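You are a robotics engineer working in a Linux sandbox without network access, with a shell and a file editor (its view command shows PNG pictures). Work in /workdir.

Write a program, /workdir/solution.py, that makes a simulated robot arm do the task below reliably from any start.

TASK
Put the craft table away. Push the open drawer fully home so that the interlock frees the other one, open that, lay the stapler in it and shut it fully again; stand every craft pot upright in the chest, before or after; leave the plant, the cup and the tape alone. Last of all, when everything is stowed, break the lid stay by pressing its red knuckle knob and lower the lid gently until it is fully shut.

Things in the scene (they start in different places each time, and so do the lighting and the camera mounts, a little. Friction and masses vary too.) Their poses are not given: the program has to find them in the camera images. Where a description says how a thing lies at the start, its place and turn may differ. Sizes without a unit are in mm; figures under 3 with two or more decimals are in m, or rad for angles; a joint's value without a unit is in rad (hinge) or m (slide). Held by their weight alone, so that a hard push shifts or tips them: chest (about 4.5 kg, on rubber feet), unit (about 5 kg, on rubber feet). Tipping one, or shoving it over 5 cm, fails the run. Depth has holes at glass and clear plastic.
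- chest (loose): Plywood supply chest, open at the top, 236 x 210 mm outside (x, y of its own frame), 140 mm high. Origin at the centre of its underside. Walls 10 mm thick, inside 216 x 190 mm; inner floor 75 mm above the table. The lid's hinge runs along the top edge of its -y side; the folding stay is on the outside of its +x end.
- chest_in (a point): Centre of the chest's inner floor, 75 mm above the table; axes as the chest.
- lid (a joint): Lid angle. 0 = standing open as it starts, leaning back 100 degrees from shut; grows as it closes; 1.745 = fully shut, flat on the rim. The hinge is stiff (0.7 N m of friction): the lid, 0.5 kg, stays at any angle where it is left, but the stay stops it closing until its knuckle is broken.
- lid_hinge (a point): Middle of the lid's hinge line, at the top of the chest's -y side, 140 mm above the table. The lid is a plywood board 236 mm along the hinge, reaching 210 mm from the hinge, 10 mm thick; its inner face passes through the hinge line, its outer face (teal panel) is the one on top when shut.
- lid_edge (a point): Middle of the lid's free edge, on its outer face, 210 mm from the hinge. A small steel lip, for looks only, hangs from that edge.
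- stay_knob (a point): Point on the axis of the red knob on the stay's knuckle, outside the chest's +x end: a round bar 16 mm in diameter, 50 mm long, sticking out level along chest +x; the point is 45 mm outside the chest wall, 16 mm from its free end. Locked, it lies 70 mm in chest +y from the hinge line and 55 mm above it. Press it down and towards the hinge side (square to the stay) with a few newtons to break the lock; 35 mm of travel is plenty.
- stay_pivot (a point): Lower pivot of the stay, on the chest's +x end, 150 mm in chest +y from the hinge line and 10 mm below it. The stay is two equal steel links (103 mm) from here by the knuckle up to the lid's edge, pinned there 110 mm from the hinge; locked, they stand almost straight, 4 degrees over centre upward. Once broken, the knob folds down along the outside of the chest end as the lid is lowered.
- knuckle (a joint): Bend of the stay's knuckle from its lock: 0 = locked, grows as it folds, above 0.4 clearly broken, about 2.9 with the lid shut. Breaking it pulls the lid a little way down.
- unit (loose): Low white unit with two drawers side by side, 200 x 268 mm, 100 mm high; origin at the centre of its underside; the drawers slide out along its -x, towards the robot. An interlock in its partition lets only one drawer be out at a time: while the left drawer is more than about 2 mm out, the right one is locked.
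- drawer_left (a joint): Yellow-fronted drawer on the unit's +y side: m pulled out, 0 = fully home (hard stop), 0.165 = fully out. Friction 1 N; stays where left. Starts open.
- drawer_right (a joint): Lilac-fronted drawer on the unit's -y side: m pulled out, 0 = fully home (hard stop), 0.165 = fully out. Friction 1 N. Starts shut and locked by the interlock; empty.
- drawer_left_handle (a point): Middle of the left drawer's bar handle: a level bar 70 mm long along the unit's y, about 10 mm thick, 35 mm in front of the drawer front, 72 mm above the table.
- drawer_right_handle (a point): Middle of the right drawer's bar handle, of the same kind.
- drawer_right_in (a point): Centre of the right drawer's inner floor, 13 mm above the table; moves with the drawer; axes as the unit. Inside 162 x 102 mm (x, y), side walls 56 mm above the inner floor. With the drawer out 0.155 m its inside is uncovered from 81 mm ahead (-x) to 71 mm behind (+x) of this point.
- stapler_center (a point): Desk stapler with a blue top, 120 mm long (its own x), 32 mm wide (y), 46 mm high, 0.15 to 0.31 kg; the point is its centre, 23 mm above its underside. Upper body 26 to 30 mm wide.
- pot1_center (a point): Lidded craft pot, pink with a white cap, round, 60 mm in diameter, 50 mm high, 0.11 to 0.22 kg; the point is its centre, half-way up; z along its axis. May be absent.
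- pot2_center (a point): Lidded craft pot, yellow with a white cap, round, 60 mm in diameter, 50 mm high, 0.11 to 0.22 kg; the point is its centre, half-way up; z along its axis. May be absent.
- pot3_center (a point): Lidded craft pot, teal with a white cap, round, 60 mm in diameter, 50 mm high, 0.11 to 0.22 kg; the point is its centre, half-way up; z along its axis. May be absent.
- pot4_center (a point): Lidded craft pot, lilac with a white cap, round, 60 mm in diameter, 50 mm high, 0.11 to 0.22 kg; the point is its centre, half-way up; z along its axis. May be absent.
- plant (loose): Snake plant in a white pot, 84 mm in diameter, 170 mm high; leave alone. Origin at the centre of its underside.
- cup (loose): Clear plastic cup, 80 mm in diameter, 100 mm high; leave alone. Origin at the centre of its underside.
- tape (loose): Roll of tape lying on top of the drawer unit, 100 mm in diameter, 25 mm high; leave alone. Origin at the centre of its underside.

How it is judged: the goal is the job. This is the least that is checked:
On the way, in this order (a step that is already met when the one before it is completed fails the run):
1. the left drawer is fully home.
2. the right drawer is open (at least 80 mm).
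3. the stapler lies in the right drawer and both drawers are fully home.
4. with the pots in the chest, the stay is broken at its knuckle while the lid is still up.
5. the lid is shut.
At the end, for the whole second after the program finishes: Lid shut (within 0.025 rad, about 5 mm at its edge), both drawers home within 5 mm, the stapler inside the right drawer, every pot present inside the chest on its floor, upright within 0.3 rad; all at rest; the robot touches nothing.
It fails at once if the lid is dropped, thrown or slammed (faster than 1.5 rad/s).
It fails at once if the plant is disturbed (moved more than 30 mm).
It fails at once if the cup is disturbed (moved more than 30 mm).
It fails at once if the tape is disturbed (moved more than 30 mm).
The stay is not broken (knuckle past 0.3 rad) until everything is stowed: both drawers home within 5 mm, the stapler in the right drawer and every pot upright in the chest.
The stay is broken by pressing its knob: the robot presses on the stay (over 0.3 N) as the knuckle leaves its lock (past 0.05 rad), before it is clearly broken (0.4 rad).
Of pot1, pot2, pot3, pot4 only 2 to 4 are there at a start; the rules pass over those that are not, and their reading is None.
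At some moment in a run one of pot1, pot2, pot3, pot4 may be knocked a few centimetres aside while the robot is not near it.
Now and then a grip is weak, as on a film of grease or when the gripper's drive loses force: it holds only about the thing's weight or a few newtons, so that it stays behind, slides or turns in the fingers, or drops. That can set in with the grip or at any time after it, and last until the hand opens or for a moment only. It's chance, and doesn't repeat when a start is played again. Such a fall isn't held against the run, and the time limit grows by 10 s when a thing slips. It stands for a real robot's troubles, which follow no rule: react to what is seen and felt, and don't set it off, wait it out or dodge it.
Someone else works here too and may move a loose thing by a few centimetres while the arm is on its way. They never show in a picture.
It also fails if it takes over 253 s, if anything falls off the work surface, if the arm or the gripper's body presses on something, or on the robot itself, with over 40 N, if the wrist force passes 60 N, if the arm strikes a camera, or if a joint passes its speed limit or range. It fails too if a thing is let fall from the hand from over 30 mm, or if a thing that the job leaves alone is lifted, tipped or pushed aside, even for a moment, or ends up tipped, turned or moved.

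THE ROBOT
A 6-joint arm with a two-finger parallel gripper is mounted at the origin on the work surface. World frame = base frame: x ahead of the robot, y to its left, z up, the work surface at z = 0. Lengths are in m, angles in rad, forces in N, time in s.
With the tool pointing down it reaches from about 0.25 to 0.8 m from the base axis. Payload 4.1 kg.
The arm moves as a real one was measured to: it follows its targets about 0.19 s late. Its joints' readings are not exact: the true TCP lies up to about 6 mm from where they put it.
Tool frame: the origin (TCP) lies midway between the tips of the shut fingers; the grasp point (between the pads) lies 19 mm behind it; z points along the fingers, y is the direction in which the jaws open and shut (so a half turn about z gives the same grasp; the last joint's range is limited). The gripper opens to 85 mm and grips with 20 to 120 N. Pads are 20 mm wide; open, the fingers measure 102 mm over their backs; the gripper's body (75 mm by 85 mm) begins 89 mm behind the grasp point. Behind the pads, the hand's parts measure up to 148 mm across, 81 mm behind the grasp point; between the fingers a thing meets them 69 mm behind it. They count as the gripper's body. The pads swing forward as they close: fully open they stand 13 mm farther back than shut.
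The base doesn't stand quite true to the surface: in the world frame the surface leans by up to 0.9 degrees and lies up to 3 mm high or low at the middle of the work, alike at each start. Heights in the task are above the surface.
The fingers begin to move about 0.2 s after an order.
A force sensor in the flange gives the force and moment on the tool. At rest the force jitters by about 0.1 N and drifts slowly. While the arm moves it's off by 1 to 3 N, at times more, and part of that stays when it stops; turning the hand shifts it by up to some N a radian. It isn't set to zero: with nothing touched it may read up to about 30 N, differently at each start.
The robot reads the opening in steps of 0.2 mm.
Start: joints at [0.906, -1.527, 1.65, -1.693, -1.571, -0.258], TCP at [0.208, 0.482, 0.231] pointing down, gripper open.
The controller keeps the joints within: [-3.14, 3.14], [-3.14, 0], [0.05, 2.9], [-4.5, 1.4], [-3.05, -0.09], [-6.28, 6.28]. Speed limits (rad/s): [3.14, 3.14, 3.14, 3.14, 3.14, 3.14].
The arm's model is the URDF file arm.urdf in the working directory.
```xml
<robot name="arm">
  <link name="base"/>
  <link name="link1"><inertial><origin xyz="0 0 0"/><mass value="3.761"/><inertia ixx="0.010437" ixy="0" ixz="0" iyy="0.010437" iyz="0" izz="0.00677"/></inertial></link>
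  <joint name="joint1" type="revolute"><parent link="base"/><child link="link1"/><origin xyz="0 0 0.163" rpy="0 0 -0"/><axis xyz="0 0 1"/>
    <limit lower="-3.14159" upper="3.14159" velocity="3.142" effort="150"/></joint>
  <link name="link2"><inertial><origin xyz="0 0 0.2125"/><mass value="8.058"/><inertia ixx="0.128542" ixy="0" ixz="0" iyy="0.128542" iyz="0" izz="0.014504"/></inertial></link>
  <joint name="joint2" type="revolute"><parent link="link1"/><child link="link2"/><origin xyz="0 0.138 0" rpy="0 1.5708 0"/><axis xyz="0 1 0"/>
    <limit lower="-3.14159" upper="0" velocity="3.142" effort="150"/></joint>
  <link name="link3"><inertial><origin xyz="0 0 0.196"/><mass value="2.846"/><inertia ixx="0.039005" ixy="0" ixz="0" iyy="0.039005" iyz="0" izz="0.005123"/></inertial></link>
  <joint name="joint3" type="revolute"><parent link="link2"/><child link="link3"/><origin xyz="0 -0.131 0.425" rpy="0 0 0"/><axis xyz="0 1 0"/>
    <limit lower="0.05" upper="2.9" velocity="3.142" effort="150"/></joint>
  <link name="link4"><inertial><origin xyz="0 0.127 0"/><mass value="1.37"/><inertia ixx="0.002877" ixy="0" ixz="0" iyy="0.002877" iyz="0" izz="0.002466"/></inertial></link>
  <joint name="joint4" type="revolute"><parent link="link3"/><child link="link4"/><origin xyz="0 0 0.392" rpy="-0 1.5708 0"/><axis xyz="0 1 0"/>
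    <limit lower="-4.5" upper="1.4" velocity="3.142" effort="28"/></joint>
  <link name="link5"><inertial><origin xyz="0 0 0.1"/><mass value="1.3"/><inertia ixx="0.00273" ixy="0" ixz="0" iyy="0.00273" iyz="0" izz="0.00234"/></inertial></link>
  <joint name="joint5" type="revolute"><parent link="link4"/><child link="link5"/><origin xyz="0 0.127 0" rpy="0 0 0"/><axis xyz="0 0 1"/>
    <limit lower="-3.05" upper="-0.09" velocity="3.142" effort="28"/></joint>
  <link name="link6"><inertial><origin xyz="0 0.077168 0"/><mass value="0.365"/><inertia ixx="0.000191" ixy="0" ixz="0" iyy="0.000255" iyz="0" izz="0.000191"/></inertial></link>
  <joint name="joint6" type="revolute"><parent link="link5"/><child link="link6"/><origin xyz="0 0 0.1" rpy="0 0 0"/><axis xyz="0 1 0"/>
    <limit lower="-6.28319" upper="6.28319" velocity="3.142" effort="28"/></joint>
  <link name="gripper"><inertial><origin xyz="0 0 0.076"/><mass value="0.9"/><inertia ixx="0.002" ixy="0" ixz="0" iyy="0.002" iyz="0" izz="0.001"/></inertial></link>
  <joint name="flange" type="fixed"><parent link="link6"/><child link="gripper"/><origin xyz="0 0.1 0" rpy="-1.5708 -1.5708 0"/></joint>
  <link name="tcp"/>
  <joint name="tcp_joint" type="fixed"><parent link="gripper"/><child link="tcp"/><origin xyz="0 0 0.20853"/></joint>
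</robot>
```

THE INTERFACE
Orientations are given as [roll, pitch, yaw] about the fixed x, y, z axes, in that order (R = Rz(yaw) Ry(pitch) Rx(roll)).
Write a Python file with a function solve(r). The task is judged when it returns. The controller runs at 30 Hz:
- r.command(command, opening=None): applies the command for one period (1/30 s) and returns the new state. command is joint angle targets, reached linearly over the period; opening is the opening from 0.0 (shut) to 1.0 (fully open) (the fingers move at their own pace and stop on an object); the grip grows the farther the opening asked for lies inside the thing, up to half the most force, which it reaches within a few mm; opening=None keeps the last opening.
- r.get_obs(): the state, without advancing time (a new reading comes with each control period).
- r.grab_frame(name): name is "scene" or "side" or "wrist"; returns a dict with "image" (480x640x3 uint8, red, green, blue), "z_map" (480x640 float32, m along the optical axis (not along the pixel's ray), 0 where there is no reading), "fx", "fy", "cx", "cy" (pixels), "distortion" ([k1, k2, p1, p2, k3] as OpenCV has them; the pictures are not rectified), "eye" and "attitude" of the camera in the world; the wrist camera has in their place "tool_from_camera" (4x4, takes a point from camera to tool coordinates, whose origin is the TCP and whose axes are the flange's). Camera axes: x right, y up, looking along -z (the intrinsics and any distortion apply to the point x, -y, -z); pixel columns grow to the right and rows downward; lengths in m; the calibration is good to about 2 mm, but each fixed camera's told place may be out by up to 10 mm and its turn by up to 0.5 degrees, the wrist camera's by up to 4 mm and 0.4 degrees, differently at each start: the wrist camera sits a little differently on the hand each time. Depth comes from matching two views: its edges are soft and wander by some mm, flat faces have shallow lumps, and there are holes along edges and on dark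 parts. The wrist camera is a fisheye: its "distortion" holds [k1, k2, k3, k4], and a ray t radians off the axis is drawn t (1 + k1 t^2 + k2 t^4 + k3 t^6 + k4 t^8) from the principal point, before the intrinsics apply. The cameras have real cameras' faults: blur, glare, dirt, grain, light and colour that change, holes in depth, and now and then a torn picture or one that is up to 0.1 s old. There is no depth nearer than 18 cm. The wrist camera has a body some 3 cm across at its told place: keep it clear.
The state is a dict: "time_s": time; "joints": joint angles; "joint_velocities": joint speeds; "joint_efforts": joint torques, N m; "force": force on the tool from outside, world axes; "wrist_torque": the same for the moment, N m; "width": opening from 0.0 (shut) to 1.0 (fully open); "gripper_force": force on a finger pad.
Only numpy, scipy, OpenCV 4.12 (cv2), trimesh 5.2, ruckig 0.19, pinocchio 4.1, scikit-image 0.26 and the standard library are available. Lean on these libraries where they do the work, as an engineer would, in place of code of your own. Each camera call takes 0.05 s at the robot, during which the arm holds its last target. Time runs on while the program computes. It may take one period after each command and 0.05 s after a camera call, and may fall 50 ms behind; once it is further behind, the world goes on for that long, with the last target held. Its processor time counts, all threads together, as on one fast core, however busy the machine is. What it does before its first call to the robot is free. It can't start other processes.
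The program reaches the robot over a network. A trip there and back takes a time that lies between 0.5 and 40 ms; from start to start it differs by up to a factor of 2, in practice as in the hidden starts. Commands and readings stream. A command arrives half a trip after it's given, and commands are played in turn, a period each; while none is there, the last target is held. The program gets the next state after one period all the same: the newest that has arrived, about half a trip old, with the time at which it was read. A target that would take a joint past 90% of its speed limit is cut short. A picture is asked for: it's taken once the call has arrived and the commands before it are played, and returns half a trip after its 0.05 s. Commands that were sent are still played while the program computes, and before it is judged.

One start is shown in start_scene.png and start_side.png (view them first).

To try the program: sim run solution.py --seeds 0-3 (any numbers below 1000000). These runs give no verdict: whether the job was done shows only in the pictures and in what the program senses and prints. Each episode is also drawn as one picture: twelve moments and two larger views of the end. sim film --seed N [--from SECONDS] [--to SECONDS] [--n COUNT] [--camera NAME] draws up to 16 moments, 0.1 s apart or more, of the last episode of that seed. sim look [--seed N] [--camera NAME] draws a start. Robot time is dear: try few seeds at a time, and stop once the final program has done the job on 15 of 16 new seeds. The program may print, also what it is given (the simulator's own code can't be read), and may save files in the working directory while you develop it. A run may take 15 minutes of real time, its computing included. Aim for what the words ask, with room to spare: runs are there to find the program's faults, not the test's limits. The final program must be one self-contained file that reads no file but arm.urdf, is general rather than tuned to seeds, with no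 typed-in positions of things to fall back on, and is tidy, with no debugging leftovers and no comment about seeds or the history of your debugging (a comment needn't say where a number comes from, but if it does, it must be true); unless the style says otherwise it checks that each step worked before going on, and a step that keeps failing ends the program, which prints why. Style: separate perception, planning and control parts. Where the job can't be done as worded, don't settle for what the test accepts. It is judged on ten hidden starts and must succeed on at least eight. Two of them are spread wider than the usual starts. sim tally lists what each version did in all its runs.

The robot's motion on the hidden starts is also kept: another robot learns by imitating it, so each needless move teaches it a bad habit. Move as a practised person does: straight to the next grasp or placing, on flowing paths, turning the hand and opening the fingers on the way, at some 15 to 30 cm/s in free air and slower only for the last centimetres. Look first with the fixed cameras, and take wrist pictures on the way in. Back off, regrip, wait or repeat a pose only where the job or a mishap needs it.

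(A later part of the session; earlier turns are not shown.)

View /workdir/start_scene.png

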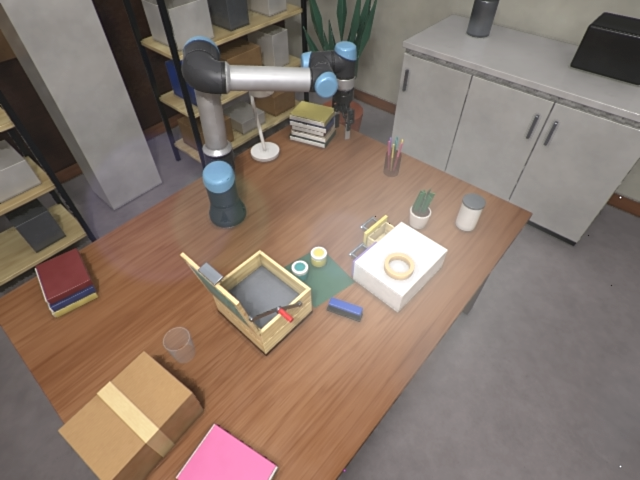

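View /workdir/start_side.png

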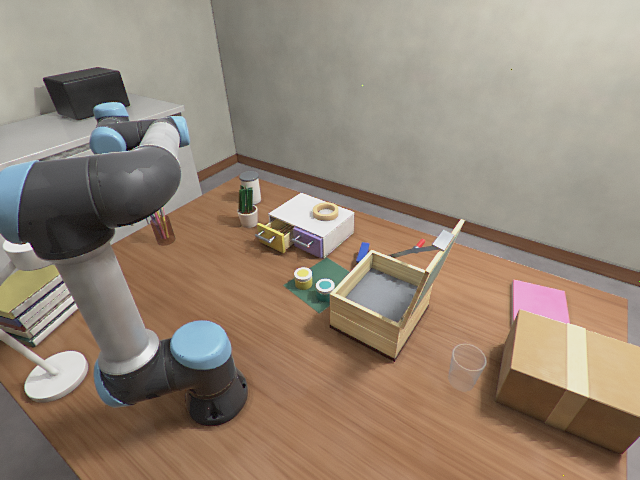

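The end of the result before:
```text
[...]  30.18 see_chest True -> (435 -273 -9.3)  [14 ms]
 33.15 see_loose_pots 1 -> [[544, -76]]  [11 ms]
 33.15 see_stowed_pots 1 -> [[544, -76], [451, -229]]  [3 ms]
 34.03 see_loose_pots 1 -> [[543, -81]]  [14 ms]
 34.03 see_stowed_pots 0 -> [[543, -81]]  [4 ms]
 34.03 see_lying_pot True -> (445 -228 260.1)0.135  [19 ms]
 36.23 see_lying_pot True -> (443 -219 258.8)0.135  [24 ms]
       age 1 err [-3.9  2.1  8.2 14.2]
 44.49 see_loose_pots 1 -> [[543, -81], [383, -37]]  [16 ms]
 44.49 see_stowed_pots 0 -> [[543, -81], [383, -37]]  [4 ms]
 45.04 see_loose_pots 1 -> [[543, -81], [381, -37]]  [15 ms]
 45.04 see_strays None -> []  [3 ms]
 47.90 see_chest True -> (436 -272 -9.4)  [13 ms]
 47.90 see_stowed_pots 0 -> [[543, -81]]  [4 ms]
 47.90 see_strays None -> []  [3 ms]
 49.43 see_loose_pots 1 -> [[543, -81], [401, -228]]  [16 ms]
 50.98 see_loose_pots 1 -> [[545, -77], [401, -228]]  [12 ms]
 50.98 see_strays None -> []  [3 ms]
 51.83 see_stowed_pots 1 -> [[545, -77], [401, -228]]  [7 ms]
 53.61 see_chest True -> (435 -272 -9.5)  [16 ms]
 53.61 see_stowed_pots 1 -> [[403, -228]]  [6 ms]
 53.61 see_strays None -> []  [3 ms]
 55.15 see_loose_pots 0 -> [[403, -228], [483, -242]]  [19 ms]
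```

```bash
cd /workdir; sed -n '/^class Cameras/,/^# Planning/p' solution.py
```

```bash
cd /workdir; sed -n '/^class Retry/,$p' solution.py; awk 'length>120' solution.py; wc -l solution.py
```

```text
class Cameras:
    """Takes pictures and returns them as views."""

    FIXED = ("scene", "side")
    PICTURE_AGES = np.array([0, 1, 2, 3]) / 30

    def __init__(self, robot, arm):
        self.robot, self.arm = robot, arm
        self.lenses, self.offsets = {}, {}

    def _grab(self, name):
        frame = self.robot.grab_frame(name)
        if name not in self.lenses:
            self.lenses[name] = Lens(frame)
        return frame, self.lenses[name]

    def fixed(self):
        views = []
        for name in self.FIXED:
            frame, lens = self._grab(name)
            pose = np.eye(4)
            pose[:3, :3] = Rotation.from_euler("xyz", frame["attitude"]).as_matrix()
            pose[:3, 3] = frame["eye"]
            views.append(View(frame, lens, pose))
            views[-1].shift(self.offsets.get(name, np.zeros(2)))
        return views

    def wrist(self, first=False):
        """A wrist view without the hand. The height of the surface in it tells a late picture."""
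        frame, lens = self._grab("wrist")
        surface = self.arm.surface
        taken = self.arm.read().time - 0.05
        tools = [self.arm.tool_at(taken - age) for age in self.PICTURE_AGES]
        tool = tools[0]
        view = View(frame, lens, tool @ frame["tool_from_camera"])
        xy = tool[:2, 3]
        errors = view.surface_z(xy) - surface.z(xy) + [t[2, 3] - tool[2, 3] for t in tools]
        age = np.argmin(np.abs(errors) + 0.04 * self.PICTURE_AGES)
        if age > 0 and not first:
            tool = tools[age]
            view = View(frame, lens, tool @ frame["tool_from_camera"])
        elif first or abs(errors[0]) < 0.005:
            surface.add(xy, view.surface_z(xy))
        view.set_hand_apart(tool)
        view.debug = (age, errors)
        return view


class World:
    """Where things are, kept up to date from the pictures."""

    def __init__(self, cameras):
        self.cameras = cameras
        self.chest = self.unit = self.stapler = self.lying_pot = self.load = None
        self.pots, self.clutter, self.strays = [], [], []
        self.pot_count, self.slipped_pot = 0, None

    def survey(self):
        """Find everything from where the arm starts; whether it was all there."""
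        self.cameras.offsets.clear()
        self.pots, self.pot_count, self.stapler = [], 0, None
        fixed = self.cameras.fixed()
        self.cameras.arm.surface = Surface(np.mean([view.plane[:2] for view in fixed], axis=0))
        wrist = self.cameras.wrist(first=True)
        if not self._find_furniture(fixed, wrist):
            return False
        self.clutter = find_clutter(fixed + [wrist], self.chest.prisms() + self.unit.prisms())
        self.see_loose_pots(fixed)
        return self.see_stapler(fixed) and self.pot_count > 0

    def _find_furniture(self, fixed, wrist):
        """Find the chest and the unit, and line the fixed cameras up on them."""
        chest = search_body(Chest, fixed, np.radians(np.arange(-180, 180, 15)))
        unit = search_body(Unit, fixed + [wrist], np.radians(np.arange(-60, 61, 12)))
        unit = fit_body(unit, fixed[0])[0]
        outs = [out for view in fixed + [wrist] if (out := drawer_opening(unit, LEFT, view))]
        unit = unit.with_drawer(LEFT, max(outs, default=DRAWER_TRAVEL))
        fits = [[fit_body(body, view) for view in fixed] for body in (chest, unit)]
        if min(share for row in fits for _, share in row) < 0.55:
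            return False
        poses = np.array([[[*body.xy, body.yaw] for body, _ in row] for row in fits])
        means = poses.mean(axis=1)
        self.chest, self.unit = Chest(means[0, :2], means[0, 2]), Unit(means[1, :2], means[1, 2], unit.out)
        for name, view, offset in zip(Cameras.FIXED, fixed, (means[:, None] - poses).mean(axis=0)):
            self.cameras.offsets[name] = offset[:2]
            view.shift(offset[:2])
        return True

    def obstacles(self, without=None):
        things = [thing for thing in self.pots + [self.stapler, self.lying_pot] if thing not in (None, without)]
        return np.array(self.chest.prisms() + self.unit.prisms() + self.clutter + self.strays
                        + [thing.prism() for thing in things])

    def support(self, xy):
        """The height of what a thing at a place stands on."""
        if self.chest.holds(xy):
            return CHEST_FLOOR
        if self.unit.holds(xy):
            return DRAWER_FLOOR
        return UNIT_SIZE[2] if np.all(np.abs(self.unit.to_local(xy)) < UNIT_SIZE[:2] / 2) else 0.0

    def loose_pots(self):
        return [pot for pot in self.pots if pot.bottom < CHEST_FLOOR / 2]

    def stowed_pots(self):
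        return [pot for pot in self.pots if pot.bottom > CHEST_FLOOR / 2]

    def pots_to_stow(self):
        return self.loose_pots() + [pot for pot in self.stowed_pots() if pot.upside_down]

    def pot_is_missing(self):
        in_hand = self.load is not None and not isinstance(self.load.thing, Stapler)
        return len(self.pots) + (self.lying_pot is not None) + in_hand < self.pot_count

    def fixed_views(self, anchor):
        """Views of the fixed cameras, lined up on the chest or the unit."""
        views = self.cameras.fixed()
        for view in views:
            fitted, share = fit_body(anchor, view)
            if share > 0.55:
                view.shift(anchor.xy - fitted.xy)
        return views

    @staticmethod
    def _refit(body, view):
        """A chest or unit fitted to a wrist view; tries from farther off if it has been moved."""
        fitted, share = fit_body(body, view)
        if np.linalg.norm(fitted.xy - body.xy) > 0.015 or share < 0.75:
            fitted, share = fit_body(fitted, view)
        if share < 0.7:
            starts = [replace(body, xy=body.xy + 0.04 * heading(k * np.pi / 3)) for k in range(6)]
            fitted, share = max([(fitted, share)] + [fit_body(start, view) for start in starts],
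                                key=lambda fit: fit[1])
        return fitted if share > 0.5 else None

    def see_unit(self, view, side=None):
        """Update the unit, and the drawer on one side if asked; whether all that was seen."""
        unit = self._refit(self.unit, view)
        if unit is None:
            return False
        out = None if side is None else drawer_opening(unit, side, view)
        if out is not None:
            unit = fit_body(unit.with_drawer(side, out), view, [side])[0]
            unit = unit.with_drawer(side, max(unit.out[side], 0.0))
        if self.stapler is not None and self.unit.holds(self.stapler.xy):
            self.stapler.xy = unit.to_world(self.unit.to_local(self.stapler.xy))
        self.unit = unit
        return side is None or out is not None

    def see_chest(self, view):
        chest = self._refit(self.chest, view)
        if chest is None:
            return False
        for pot in self.stowed_pots():
            pot.xy = chest.to_world(self.chest.to_local(pot.xy))
        self.chest = chest
        return True

    def see_stowed_pots(self, views):
        """Update the pots in the chest; returns those that were seen."""
        found = find_pots(views, Grid(self.chest.xy, 0.26, 0.002), CHEST_FLOOR + POT_HEIGHT)
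        found = [pot for pot in found if self.chest.holds(pot.xy, POT_RADIUS - 0.010)]
        return self._track(self.stowed_pots(), found, views, 0.010)

    def see_loose_pots(self, views, around=None):
        """Update the pots on the table, around a place or anywhere; returns those that were seen."""
        grid = Grid(WORK_CENTRE, WORK_SIZE, 0.004) if around is None else Grid(around, 0.44, 0.002)
        solid = self.chest.prisms_of(self.chest.boxes()) + self.unit.prisms() + self.clutter
        solid += [thing.prism() for thing in (self.stapler, self.lying_pot) if thing is not None]
        room = {pot: side_distance(pot.xy, solid).min() for pot in find_pots(views, grid, POT_HEIGHT)}
        found = [pot for pot in room if room[pot] > 0.018]
        certain = [pot for pot in found if room[pot] > 0.040 or self.pot_count == 0]
        return self._track(self.loose_pots(), found, views, 0.020, certain)

    def see_lying_pot(self, view):
        self.lying_pot = None
        self.lying_pot = find_lying_pot(view, self.obstacles(), self.support)
        return self.lying_pot is not None

    def see_strays(self, view, around, top):
        self.strays = []
        self.strays = find_strays(view, Grid(around, 0.16, 0.002), top, self.obstacles())

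    def see_stapler(self, views):
        others = self.unit.prisms_of(self.unit.boxes()) + self.chest.prisms_of(self.chest.boxes()) + self.clutter
        stapler = find_stapler(views, np.array(others + [pot.prism() for pot in self.pots]), self.support)
        if self.stapler is not None and (stapler is None or not stapler.outlined):
            stapler = outline_stapler(self.stapler, views, 0.9) or stapler
        if stapler is not None:
            self.stapler = stapler
        return stapler is not None

    def _knocked(self, pot, distance, views):
        """Whether a pot found so far from a known one can be that one."""
        return distance < 0.13 and not self.pot_is_missing() and not seen_solid(views, pot.xy, pot.top)

    def _track(self, known, found, views, fixed_error, certain=()):
        """Match pots just found to known ones; forget those whose place is seen to be empty.

        The fixed cameras move a known pot only by more than their own error. A pot that
        matches none is taken for a missing one, or raises the count if it is certain.
        """
        pairs = sorted(((np.linalg.norm(old.xy - new.xy), old, new) for old in known for new in found),
                       key=lambda pair: pair[0])
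        seen = []
        for distance, old, new in pairs:
            if old in known and new in found and (distance < 0.045 or self._knocked(old, distance, views)):
                if views[0].lens.fisheye or distance > fixed_error:
                    old.xy = new.xy
                known.remove(old)
                found.remove(new)
                seen.append(old)
        self.pots = [pot for pot in self.pots if pot not in known or not seen_empty(views, pot.xy, pot.top)]
        for pot in found:
            if pot in certain and not self.pot_is_missing():
                self.pot_count += 1
            if self.pot_is_missing():
                self.pots.append(pot)
                seen.append(pot)
        if self.slipped_pot is not None and views[0].lens.fisheye:
            for pot in seen:
                if np.linalg.norm(pot.xy - views[0].eye[:2]) < 0.8 * (views[0].eye[2] - pot.top):
                    pot.upside_down = is_upside_down(pot, views[0])
        return seen


# =============================================================================
# Planning
```

```text
class Retry(Exception):
    """A step went wrong in a way that another try may mend."""


class Job:
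    TRIES = 5

    def __init__(self, robot):
        self.arm = Arm(robot)
        self.cameras = Cameras(robot, self.arm)
        self.world = World(self.cameras)

    def run(self):
        world = self.world
        self.attempt(self.survey)
        pots_first = pots_in_drawer_way(world) or plan_stapler_grasp(world)[1] < GOOD_CLEARANCE
        self.attempt(self.shut_left_drawer)
        if pots_first:
            self.stow_pots()
        self.attempt(self.open_right_drawer)
        self.attempt(self.stow_stapler)
        self.attempt(self.shut_right_drawer)
        self.stow_pots()
        self.attempt(self.break_stay)
        self.attempt(self.shut_lid)

    def attempt(self, step):
        for _ in range(self.TRIES):
            try:
                return step()
            except Retry as trouble:
                reason = f"{step.__name__}: {trouble}"
                print(f"{self.arm.state.time:.1f} s, {reason}")
                self.arm.wait(PERIOD)
        raise JobError(f"{reason} ({self.TRIES} tries)")

    def survey(self):
        if not self.world.survey():
            raise Retry("the chest, the unit, the stapler or the pots are not to be seen")

    # ---- Moves that the steps share

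    def come_over(self, pose, height, opening=None):
        """Arch over to a height above a pose, and take a wrist picture while still coming down."""
        arm, held = self.arm, self.arm.state.opening
        outline = np.vstack([hand_outline(held), self.world.load.outline() if self.world.load else hand_outline(opening)])
        path = plan_arch(arm.pose, at_height(pose, height + 0.015), outline, self.world.obstacles())
        self.world.strays = []
        if not arm.follow(np.vstack([path, at_height(pose, height)]), TRAVEL_SPEED, NEAR_SPEED,
                          arm.pushed(30, 30), self.load_is_lost, opening):
            self.check_load()
            raise Retry("the hand met something on its way")
        return self.cameras.wrist()

    def load_is_lost(self, reading):
        return self.world.load is not None and reading.opening < self.arm.opening + 0.004

    def check_load(self):
        """If the thing has slipped out of the fingers, let it settle and start over."""
        if self.load_is_lost(self.arm.state):
            thing, self.world.load = self.world.load.thing, None
            self.arm.wait(0.4)
            if isinstance(thing, Stapler):
                self.world.stapler = None
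            else:
                self.world.slipped_pot = thing
            raise Retry("it slipped out of the fingers")

    def take(self, thing, grasp, opening, widths, first_grip):
        """Come down around a thing and close to a first grip; its width must lie between two limits."""
        arm, world = self.arm, self.world
        path = rounded(line_up(arm.pose, grasp, thing.top + 0.005), 0.02)
        if np.linalg.norm(at_height(grasp - arm.pose, 0) * PATH_METRIC) > 0.06:
            raise Retry("it has moved")
        gap = clearance(hand_outline(opening), path, world.obstacles(without=thing)).min()
        if gap < -0.006:
            raise Retry("the way down is not clear")
        if not arm.follow(path, NEAR_SPEED if gap > 0.004 else 0.03, 0.0, arm.pushed(9), opening=opening):
            raise Retry("the fingers met something on the way down")
        arm.set_opening(first_grip)
        if world.stowed_pots() and thing in world.loose_pots():
            world.see_stowed_pots(world.fixed_views(world.chest))
        if not (arm.await_grip() and widths[0] < arm.state.opening < widths[1]):
            arm.set_opening(opening)
            arm.await_release()
            raise Retry("the grip missed or is weak")
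        arm.opening = widths[0] - 0.008
        self.world.load = Load(thing, at_height(grasp, arm.measured_pose[2]))

    def put(self, place, edge, slide):
        """Lower the load past an edge until it is felt to stand, and order the fingers open.

        slide is how much lower than at first it may hang in the fingers.
        """
        arm = self.arm
        near, under = at_height(place, place[2] + slide + 0.003), at_height(place, place[2] - 0.010)
        clear = np.clip(edge + self.world.load.drop + slide + 0.003, near[2], arm.pose[2])
        grip, touch, firm = arm.state.grip, arm.pushed(6), arm.pushed(13)

        def slipping(reading):
            return abs(reading.grip - grip) > 5

        if arm.follow(rounded(line_up(arm.pose, near, clear), 0.02), 0.13, TOUCH_SPEED, touch, slipping, softly=True):
            arm.follow([under], TOUCH_SPEED, 0.0, arm.pushed(4), self.load_is_lost)
        self.check_load()
        if arm.pose[2] > near[2] + 0.003:
            lowest = at_height(place, min(arm.pose[2], place[2] + GRIP_DEPTH))
            if arm.follow([lowest], 0.04, TOUCH_SPEED, firm, self.load_is_lost):
                arm.follow([under], TOUCH_SPEED, 0.0, firm, self.load_is_lost)
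            self.check_load()
        print('DBG put', round(arm.pose[2] - place[2], 4), 'slide', round(slide, 4))
        if arm.pose[2] > place[2] + GRIP_DEPTH + 0.002:
            raise Retry("something is in the way underneath")
        arm.set_opening(arm.state.opening + RELEASE_GAP)
        self.world.load = None

    def look_down(self, xy):
        """A wrist picture from high over a place, to find a thing that has gone missing."""
        yaw = np.clip(self.arm.pose[3], self.world.chest.yaw, self.world.chest.yaw + np.pi)
        return self.come_over(np.r_[xy - 0.04 * heading(yaw), 0, yaw, 0], 0.19, FULL_OPENING)

    # ---- Drawers

    def push_pose(self, side, turn, out):
        """Shut fingers, turned by an angle to the unit, against the handle of a drawer that is so far out."""
        fingers = PAD_THICKNESS if turn else PAD_HALF_WIDTH
        return handle_pose(self.world.unit, side, HANDLE_X - HANDLE_RADIUS - fingers - out, turn)

    def come_to_drawer(self, side, turn):
        view = self.come_over(self.push_pose(side, turn, self.world.unit.out[side] + 0.022), 0.115, 0.0)
        if not self.world.see_unit(view, side):
            raise Retry("the drawer is not to be seen")
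        return view

    def push_home(self, side, turn):
        arm, world = self.arm, self.world
        out = world.unit.out[side]
        before, moving, nearly, beyond = (self.push_pose(side, turn, distance)
                                          for distance in (out + 0.022, max(out - 0.006, 0.004), 0.004, -0.014))
        strain = arm.pushed(14)
        free = (arm.follow(rounded(line_up(arm.pose, before, 0.085) + [moving], 0.02), NEAR_SPEED, 0.05, strain,
                           softly=True)
                and arm.follow([nearly], SLIDE_SPEED, TOUCH_SPEED, strain, softly=True)
                and arm.follow([beyond], TOUCH_SPEED, 0.0, arm.pushed(6)))
        left_out = 0.004 + np.dot(nearly[:2] - arm.pose[:2], heading(world.unit.yaw))
        world.unit = world.unit.with_drawer(side, left_out if left_out > 0.008 else 0.0)
        back = self.push_pose(side, turn, max(left_out, 0) + 0.008)
        arm.follow(rounded([arm.pose, at_height(back, 0.07), at_height(back, 0.11 if turn else 0.155)], 0.015), 0.2, 0.18)
        view = self.cameras.wrist()
        world.see_unit(view, side)
        if side == RIGHT and world.loose_pots():
            world.see_loose_pots([view], world.loose_pots()[0].xy)
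        print('DBG home', round(left_out, 4), world.unit.out)
        if free or world.unit.out[side] > 0.0035:
            raise Retry("the drawer is not home")

    def shut_left_drawer(self):
        self.come_to_drawer(LEFT, np.pi / 2)
        self.push_home(LEFT, np.pi / 2)

    def open_right_drawer(self):
        """Hook a finger behind the handle and draw it out."""
        arm, world = self.arm, self.world

        def hook(out):
            return handle_pose(world.unit, RIGHT, HANDLE_X - out, np.pi / 2)

        if not world.see_unit(self.come_over(hook(world.unit.out[RIGHT]), 0.11, HOOK_OPENING)):
            raise Retry("the unit is not to be seen")
        out, slack = world.unit.out[RIGHT], HOOK_OPENING / 2 - HANDLE_RADIUS
        path = rounded(line_up(arm.pose, hook(out), 0.085) + [hook(out + 0.005)], 0.008)
        if not arm.follow(path, 0.07, 0.035, arm.pushed(9)):
            raise Retry("the fingers met something at the handle")
        strain = arm.pushed(12)
        free = (arm.follow([hook(out + slack + 0.009)], 0.035, 0.035, strain)
                and arm.follow([hook(DRAWER_PULL + slack)], SLIDE_SPEED, 0.0, strain))
        reached = HANDLE_X - world.unit.to_local(arm.pose[:2])[0] - slack
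        off = hook(reached + slack - 0.005)
        arm.follow(rounded([arm.pose, at_height(off, 0.07), at_height(off, 0.115)], 0.01), 0.2, 0.18)
        world.unit = world.unit.with_drawer(RIGHT, max(reached, 0.0))
        seen = world.see_unit(self.cameras.wrist(), RIGHT)
        if not free and world.unit.out[RIGHT] < 0.01:
            self.attempt(self.shut_left_drawer)
            raise Retry("the interlock held the drawer")
        if not seen or world.unit.out[RIGHT] < DRAWER_PULL - 0.012:
            raise Retry("the drawer did not come far enough out")

    def shut_right_drawer(self):
        view = self.come_to_drawer(RIGHT, 0.0)
        if self.world.unit.out[RIGHT] > DRAWER_PULL - 0.03 and not (
                self.world.see_stapler([view]) and self.stapler_is_stowed()):
            self.attempt(self.stow_stapler)
            raise Retry("the stapler did not lie in the drawer")
        stapler, self.world.stapler = self.world.stapler, None
        try:
            self.push_home(RIGHT, 0.0)
        except Retry:
            self.world.stapler = stapler
            raise

    # ---- Stapler

    def stapler_is_stowed(self):
        stapler = self.world.stapler
        return self.world.unit.holds(stapler.xy) and stapler.prism()[6] < DRAWER_WALL

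    def stow_stapler(self):
        arm, world = self.arm, self.world
        if self.world.load is None:
            if world.stapler is None:
                self.find_stapler()
                if self.stapler_is_stowed():
                    return
            self.fetch_stapler()
        place = plan_stapler_placing(world.unit, self.world.load)
        view = self.come_over(place, UNIT_SIZE[2] + self.world.load.drop + 0.025)
        if not world.see_unit(view):
            raise Retry("the unit is not to be seen")
        load, place = self.world.load, plan_stapler_placing(world.unit, self.world.load)
        self.put(place, UNIT_SIZE[2], slide_in_hand(view, STAPLER_LENGTH / 2, load.thing.top - load.grasp[2]))
        world.stapler = Stapler(place[:2] - load.lead * heading(place[3]), place[3],
                                DRAWER_FLOOR + load.thing.top - load.thing.bottom, load.thing.on_side)
        if world.loose_pots():
            world.see_loose_pots(world.fixed_views(world.unit))
        arm.await_release()

    def find_stapler(self):
        world = self.world
        if not (world.see_stapler(world.fixed_views(world.unit))
                or world.see_stapler([self.look_down(self.arm.pose[:2])])):
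            raise Retry("the stapler is not to be seen")

    def fetch_stapler(self):
        world = self.world
        grasp, _ = plan_stapler_grasp(world)
        view = self.come_over(grasp, world.stapler.top + 0.04, stapler_opening(world.stapler))
        if not world.see_stapler([view]):
            world.stapler = None
            raise Retry("the stapler is not where it was")
        world.see_loose_pots([view], grasp[:2])
        stapler = world.stapler
        self.take(stapler, plan_stapler_grasp(world)[0], stapler_opening(stapler), (0.020, 0.052), 0.012)
        stapler.on_side = self.arm.state.opening > (STAPLER_WIDTH + STAPLER_HEIGHT) / 2 - 0.002
        world.stapler = None

    # ---- Pots

    def stow_pots(self):
        world = self.world
        for _ in range(world.pot_count + self.TRIES):
            if len(world.pots) == world.pot_count and not world.pots_to_stow():
                return
            self.attempt(self.move_pot)
        raise JobError("the pots do not get into the chest")

    def move_pot(self):
        """Put one pot into the chest or, if it has fallen over, give it a quarter turn on the table."""
        world = self.world
        if self.world.load is None:
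            self.find_missing_pots()
            if world.lying_pot is not None:
                self.fetch_lying_pot()
            elif world.pots_to_stow():
                self.fetch_pot()
            else:
                return
        if isinstance(self.world.load.thing, LyingPot) or self.world.load.thing.upside_down:
            self.tip_pot()
        else:
            self.stand_pot_in_chest()

    def find_missing_pots(self):
        """Look with the fixed cameras, then from above, until all pots are accounted for."""
        world = self.world
        if not world.pot_is_missing():
            return
        known, slipped, views = list(world.pots), world.slipped_pot, world.fixed_views(world.chest)
        found = [pot for pot in world.see_loose_pots(views) + world.see_stowed_pots(views) if pot not in known]
        # The fixed cameras cannot tell a standing pot from one that has fallen over.
        doubtful = [pot for pot in found if pot in world.stowed_pots() or slipped is not None
                    and (isinstance(slipped, LyingPot) or np.linalg.norm(pot.xy - slipped.xy) > 0.02)]
        traces = [pot.xy for pot in doubtful] + [blob[:, :2].mean(0) for view in views
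                                                 for blob in unexplained(view, world.obstacles(), world.support)[:1]]
        world.pots = [pot for pot in world.pots if pot not in doubtful]
        for xy in traces + [self.arm.pose[:2], world.chest.xy]:
            if world.pot_is_missing():
                self.look_for_pots(xy)
        if world.pot_is_missing():
            raise JobError("a pot is lost, or lies where it cannot be made out")

    def look_for_pots(self, xy):
        world, view = self.world, self.look_down(xy)
        world.see_loose_pots([view], xy)
        world.see_stowed_pots([view])
        if world.pot_is_missing():
            world.see_lying_pot(view)

    def fetch_pot(self):
        arm, world = self.arm, self.world
        plans = [(pot, *plan_pot_grasp(world, pot, arm.pose[3])) for pot in world.pots_to_stow()]
        pot, grasp, _ = min(plans, key=lambda plan: np.linalg.norm((plan[1] - arm.pose) * PATH_METRIC)
                            + 30 * max(GOOD_CLEARANCE - plan[2], 0))
        view = self.come_over(grasp, pot.top + 0.04, POT_OPENING)
        seen = world.see_loose_pots([view], grasp[:2]) if pot in world.loose_pots() else world.see_stowed_pots([view])
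        if pot in seen and world.pot_is_missing():
            arm.wait(PERIOD)
            world.see_loose_pots(world.fixed_views(world.chest))
        if pot not in seen or pot not in world.pots:
            world.pots = [other for other in world.pots if other is not pot]
            world.see_lying_pot(view)
            raise Retry("the pot is not where it was")
        world.see_strays(view, pot.xy, pot.top)
        self.take(pot, plan_pot_grasp(world, pot, grasp[3], 3.0)[0], POT_OPENING, (0.051, 0.065), POT_LIGHT_GRIP)
        world.pots.remove(pot)

    def stand_pot_in_chest(self):
        arm, world, load = self.arm, self.world, self.world.load
        place = plan_pot_placing(world, load, arm.pose)
        view = self.come_over(place, CHEST_RIM + load.drop + 0.022)
        if not world.see_chest(view):
            raise Retry("the chest is not to be seen")
        world.see_stowed_pots([view])
        world.see_strays(view, place[:2], CHEST_FLOOR + POT_HEIGHT)
        place = plan_pot_placing(world, load, place, 3.0)
        if np.linalg.norm(at_height(place - arm.pose, 0) * PATH_METRIC) > 0.06:
            raise Retry("its place in the chest is taken")
        self.put(place, CHEST_RIM, slide_in_hand(view, POT_RADIUS, load.thing.top - load.grasp[2]))
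        world.pots.append(Pot(place[:2] - load.lead * heading(place[3]), CHEST_FLOOR + POT_HEIGHT))
        world.see_loose_pots(world.fixed_views(world.chest))
        arm.await_release()

    def fetch_lying_pot(self):
        world = self.world
        grasp = plan_lying_grasp(world, self.arm.pose[3])
        if not world.see_lying_pot(self.come_over(grasp, world.lying_pot.top + 0.045, POT_OPENING)):
            raise Retry("the fallen pot is not where it was")
        self.take(world.lying_pot, plan_lying_grasp(world, grasp[3]), POT_OPENING, (0.042, 0.065), 0.044)
        world.lying_pot = None

    def tip_pot(self):
        arm = self.arm
        place = plan_tipping(self.world, self.world.load, arm.pose)
        self.come_over(place, place[2] + 0.05)
        self.put(place, 0.0, 0.003)
        arm.opening = FULL_OPENING
        arm.wait(1.0)
        arm.follow([at_height(arm.pose, arm.pose[2] + 0.07)], NEAR_SPEED, NEAR_SPEED)
        self.look_for_pots(place[:2])

    # ---- Lid

    def break_stay(self):
        arm, world = self.arm, self.world
        ready = knob_poses(world.chest, [-0.045])[0]
        view = self.come_over(ready, ready[2] + 0.010, 0.0)
        if not world.see_chest(view):
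            raise Retry("the chest is not to be seen")
        seen = world.see_stowed_pots([view])
        world.see_loose_pots([view], world.chest.to_world([0, 0.3]))
        if len(seen) < world.pot_count or world.pots_to_stow():
            world.pots = seen + world.loose_pots()
            self.stow_pots()
            raise Retry("not all the pots were seen standing in the chest")
        ready, near = knob_poses(world.chest, [-0.040, -0.006])
        strain = arm.pushed(20)
        if arm.follow(rounded([arm.pose, ready, near], 0.02), NEAR_SPEED, 0.04, strain):
            arm.follow(knob_poses(world.chest, np.linspace(0, 0.034, 9)), 0.04, 0.0, strain)
        arm.follow(knob_poses(world.chest, [-0.025]), 0.2, 0.15)
        view = self.cameras.wrist()
        world.see_chest(view)
        travel = knob_travel(world.chest, view)
        print('DBG knob', travel, lid_angle(world.chest, view), len(seen))
        if travel is None or travel < 0.024:
            raise Retry("the stay did not break")
        world.chest.lid = lid_angle(world.chest, view) or LID_UP

    def shut_lid(self):
        """Get behind the lid and guide it down until it is felt to lie on the rim."""
        arm, world = self.arm, self.world
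        chest = world.chest
        behind, near, moving = lid_poses(chest, chest.lid + np.array([0.14, 0.07, -0.03]))
        path = plan_arch(arm.pose, at_height(behind, behind[2] + 0.012), hand_outline(0.0), world.obstacles())
        if not arm.follow(np.vstack([path[:-1], rounded([path[-1], behind, near], 0.012)]),
                          TRAVEL_SPEED, 0.045, arm.pushed(20, 30), opening=0.0):
            raise Retry("the hand met something on its way")
        strain = arm.pushed(14)
        sweep = lid_poses(chest, np.linspace(max(chest.lid - 0.03, 0.03), 0.025, 40))
        free = (arm.follow([moving] if chest.lid > 0.1 else sweep[:1], 0.045, 0.045, strain)
                and arm.follow(sweep, 0.135, TOUCH_SPEED, strain, softly=True)
                and arm.follow(lid_poses(chest, [-0.06]), TOUCH_SPEED, 0.0, arm.pushed(6)))
        print('DBG lid at', arm.pose[2])
        arm.follow([at_height(arm.pose, arm.pose[2] + 0.06)], 0.15)
        view = self.cameras.wrist()
        angle = lid_angle(chest, view)
        print('DBG lid', angle)
        if angle is not None:
            chest.lid = max(angle, 0.0)
        if free or angle is None or angle > 0.02:
            raise Retry("the lid is not shut")


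def solve(r):
    try:
        Job(r).run()
    except JobError as error:
        print(f"Stopped: {error}")
        outline = np.vstack([hand_outline(held), self.world.load.outline() if self.world.load else hand_outline(opening)])
        arm.follow(rounded([arm.pose, at_height(back, 0.07), at_height(back, 0.11 if turn else 0.155)], 0.015), 0.2, 0.18)
1814 solution.py
```

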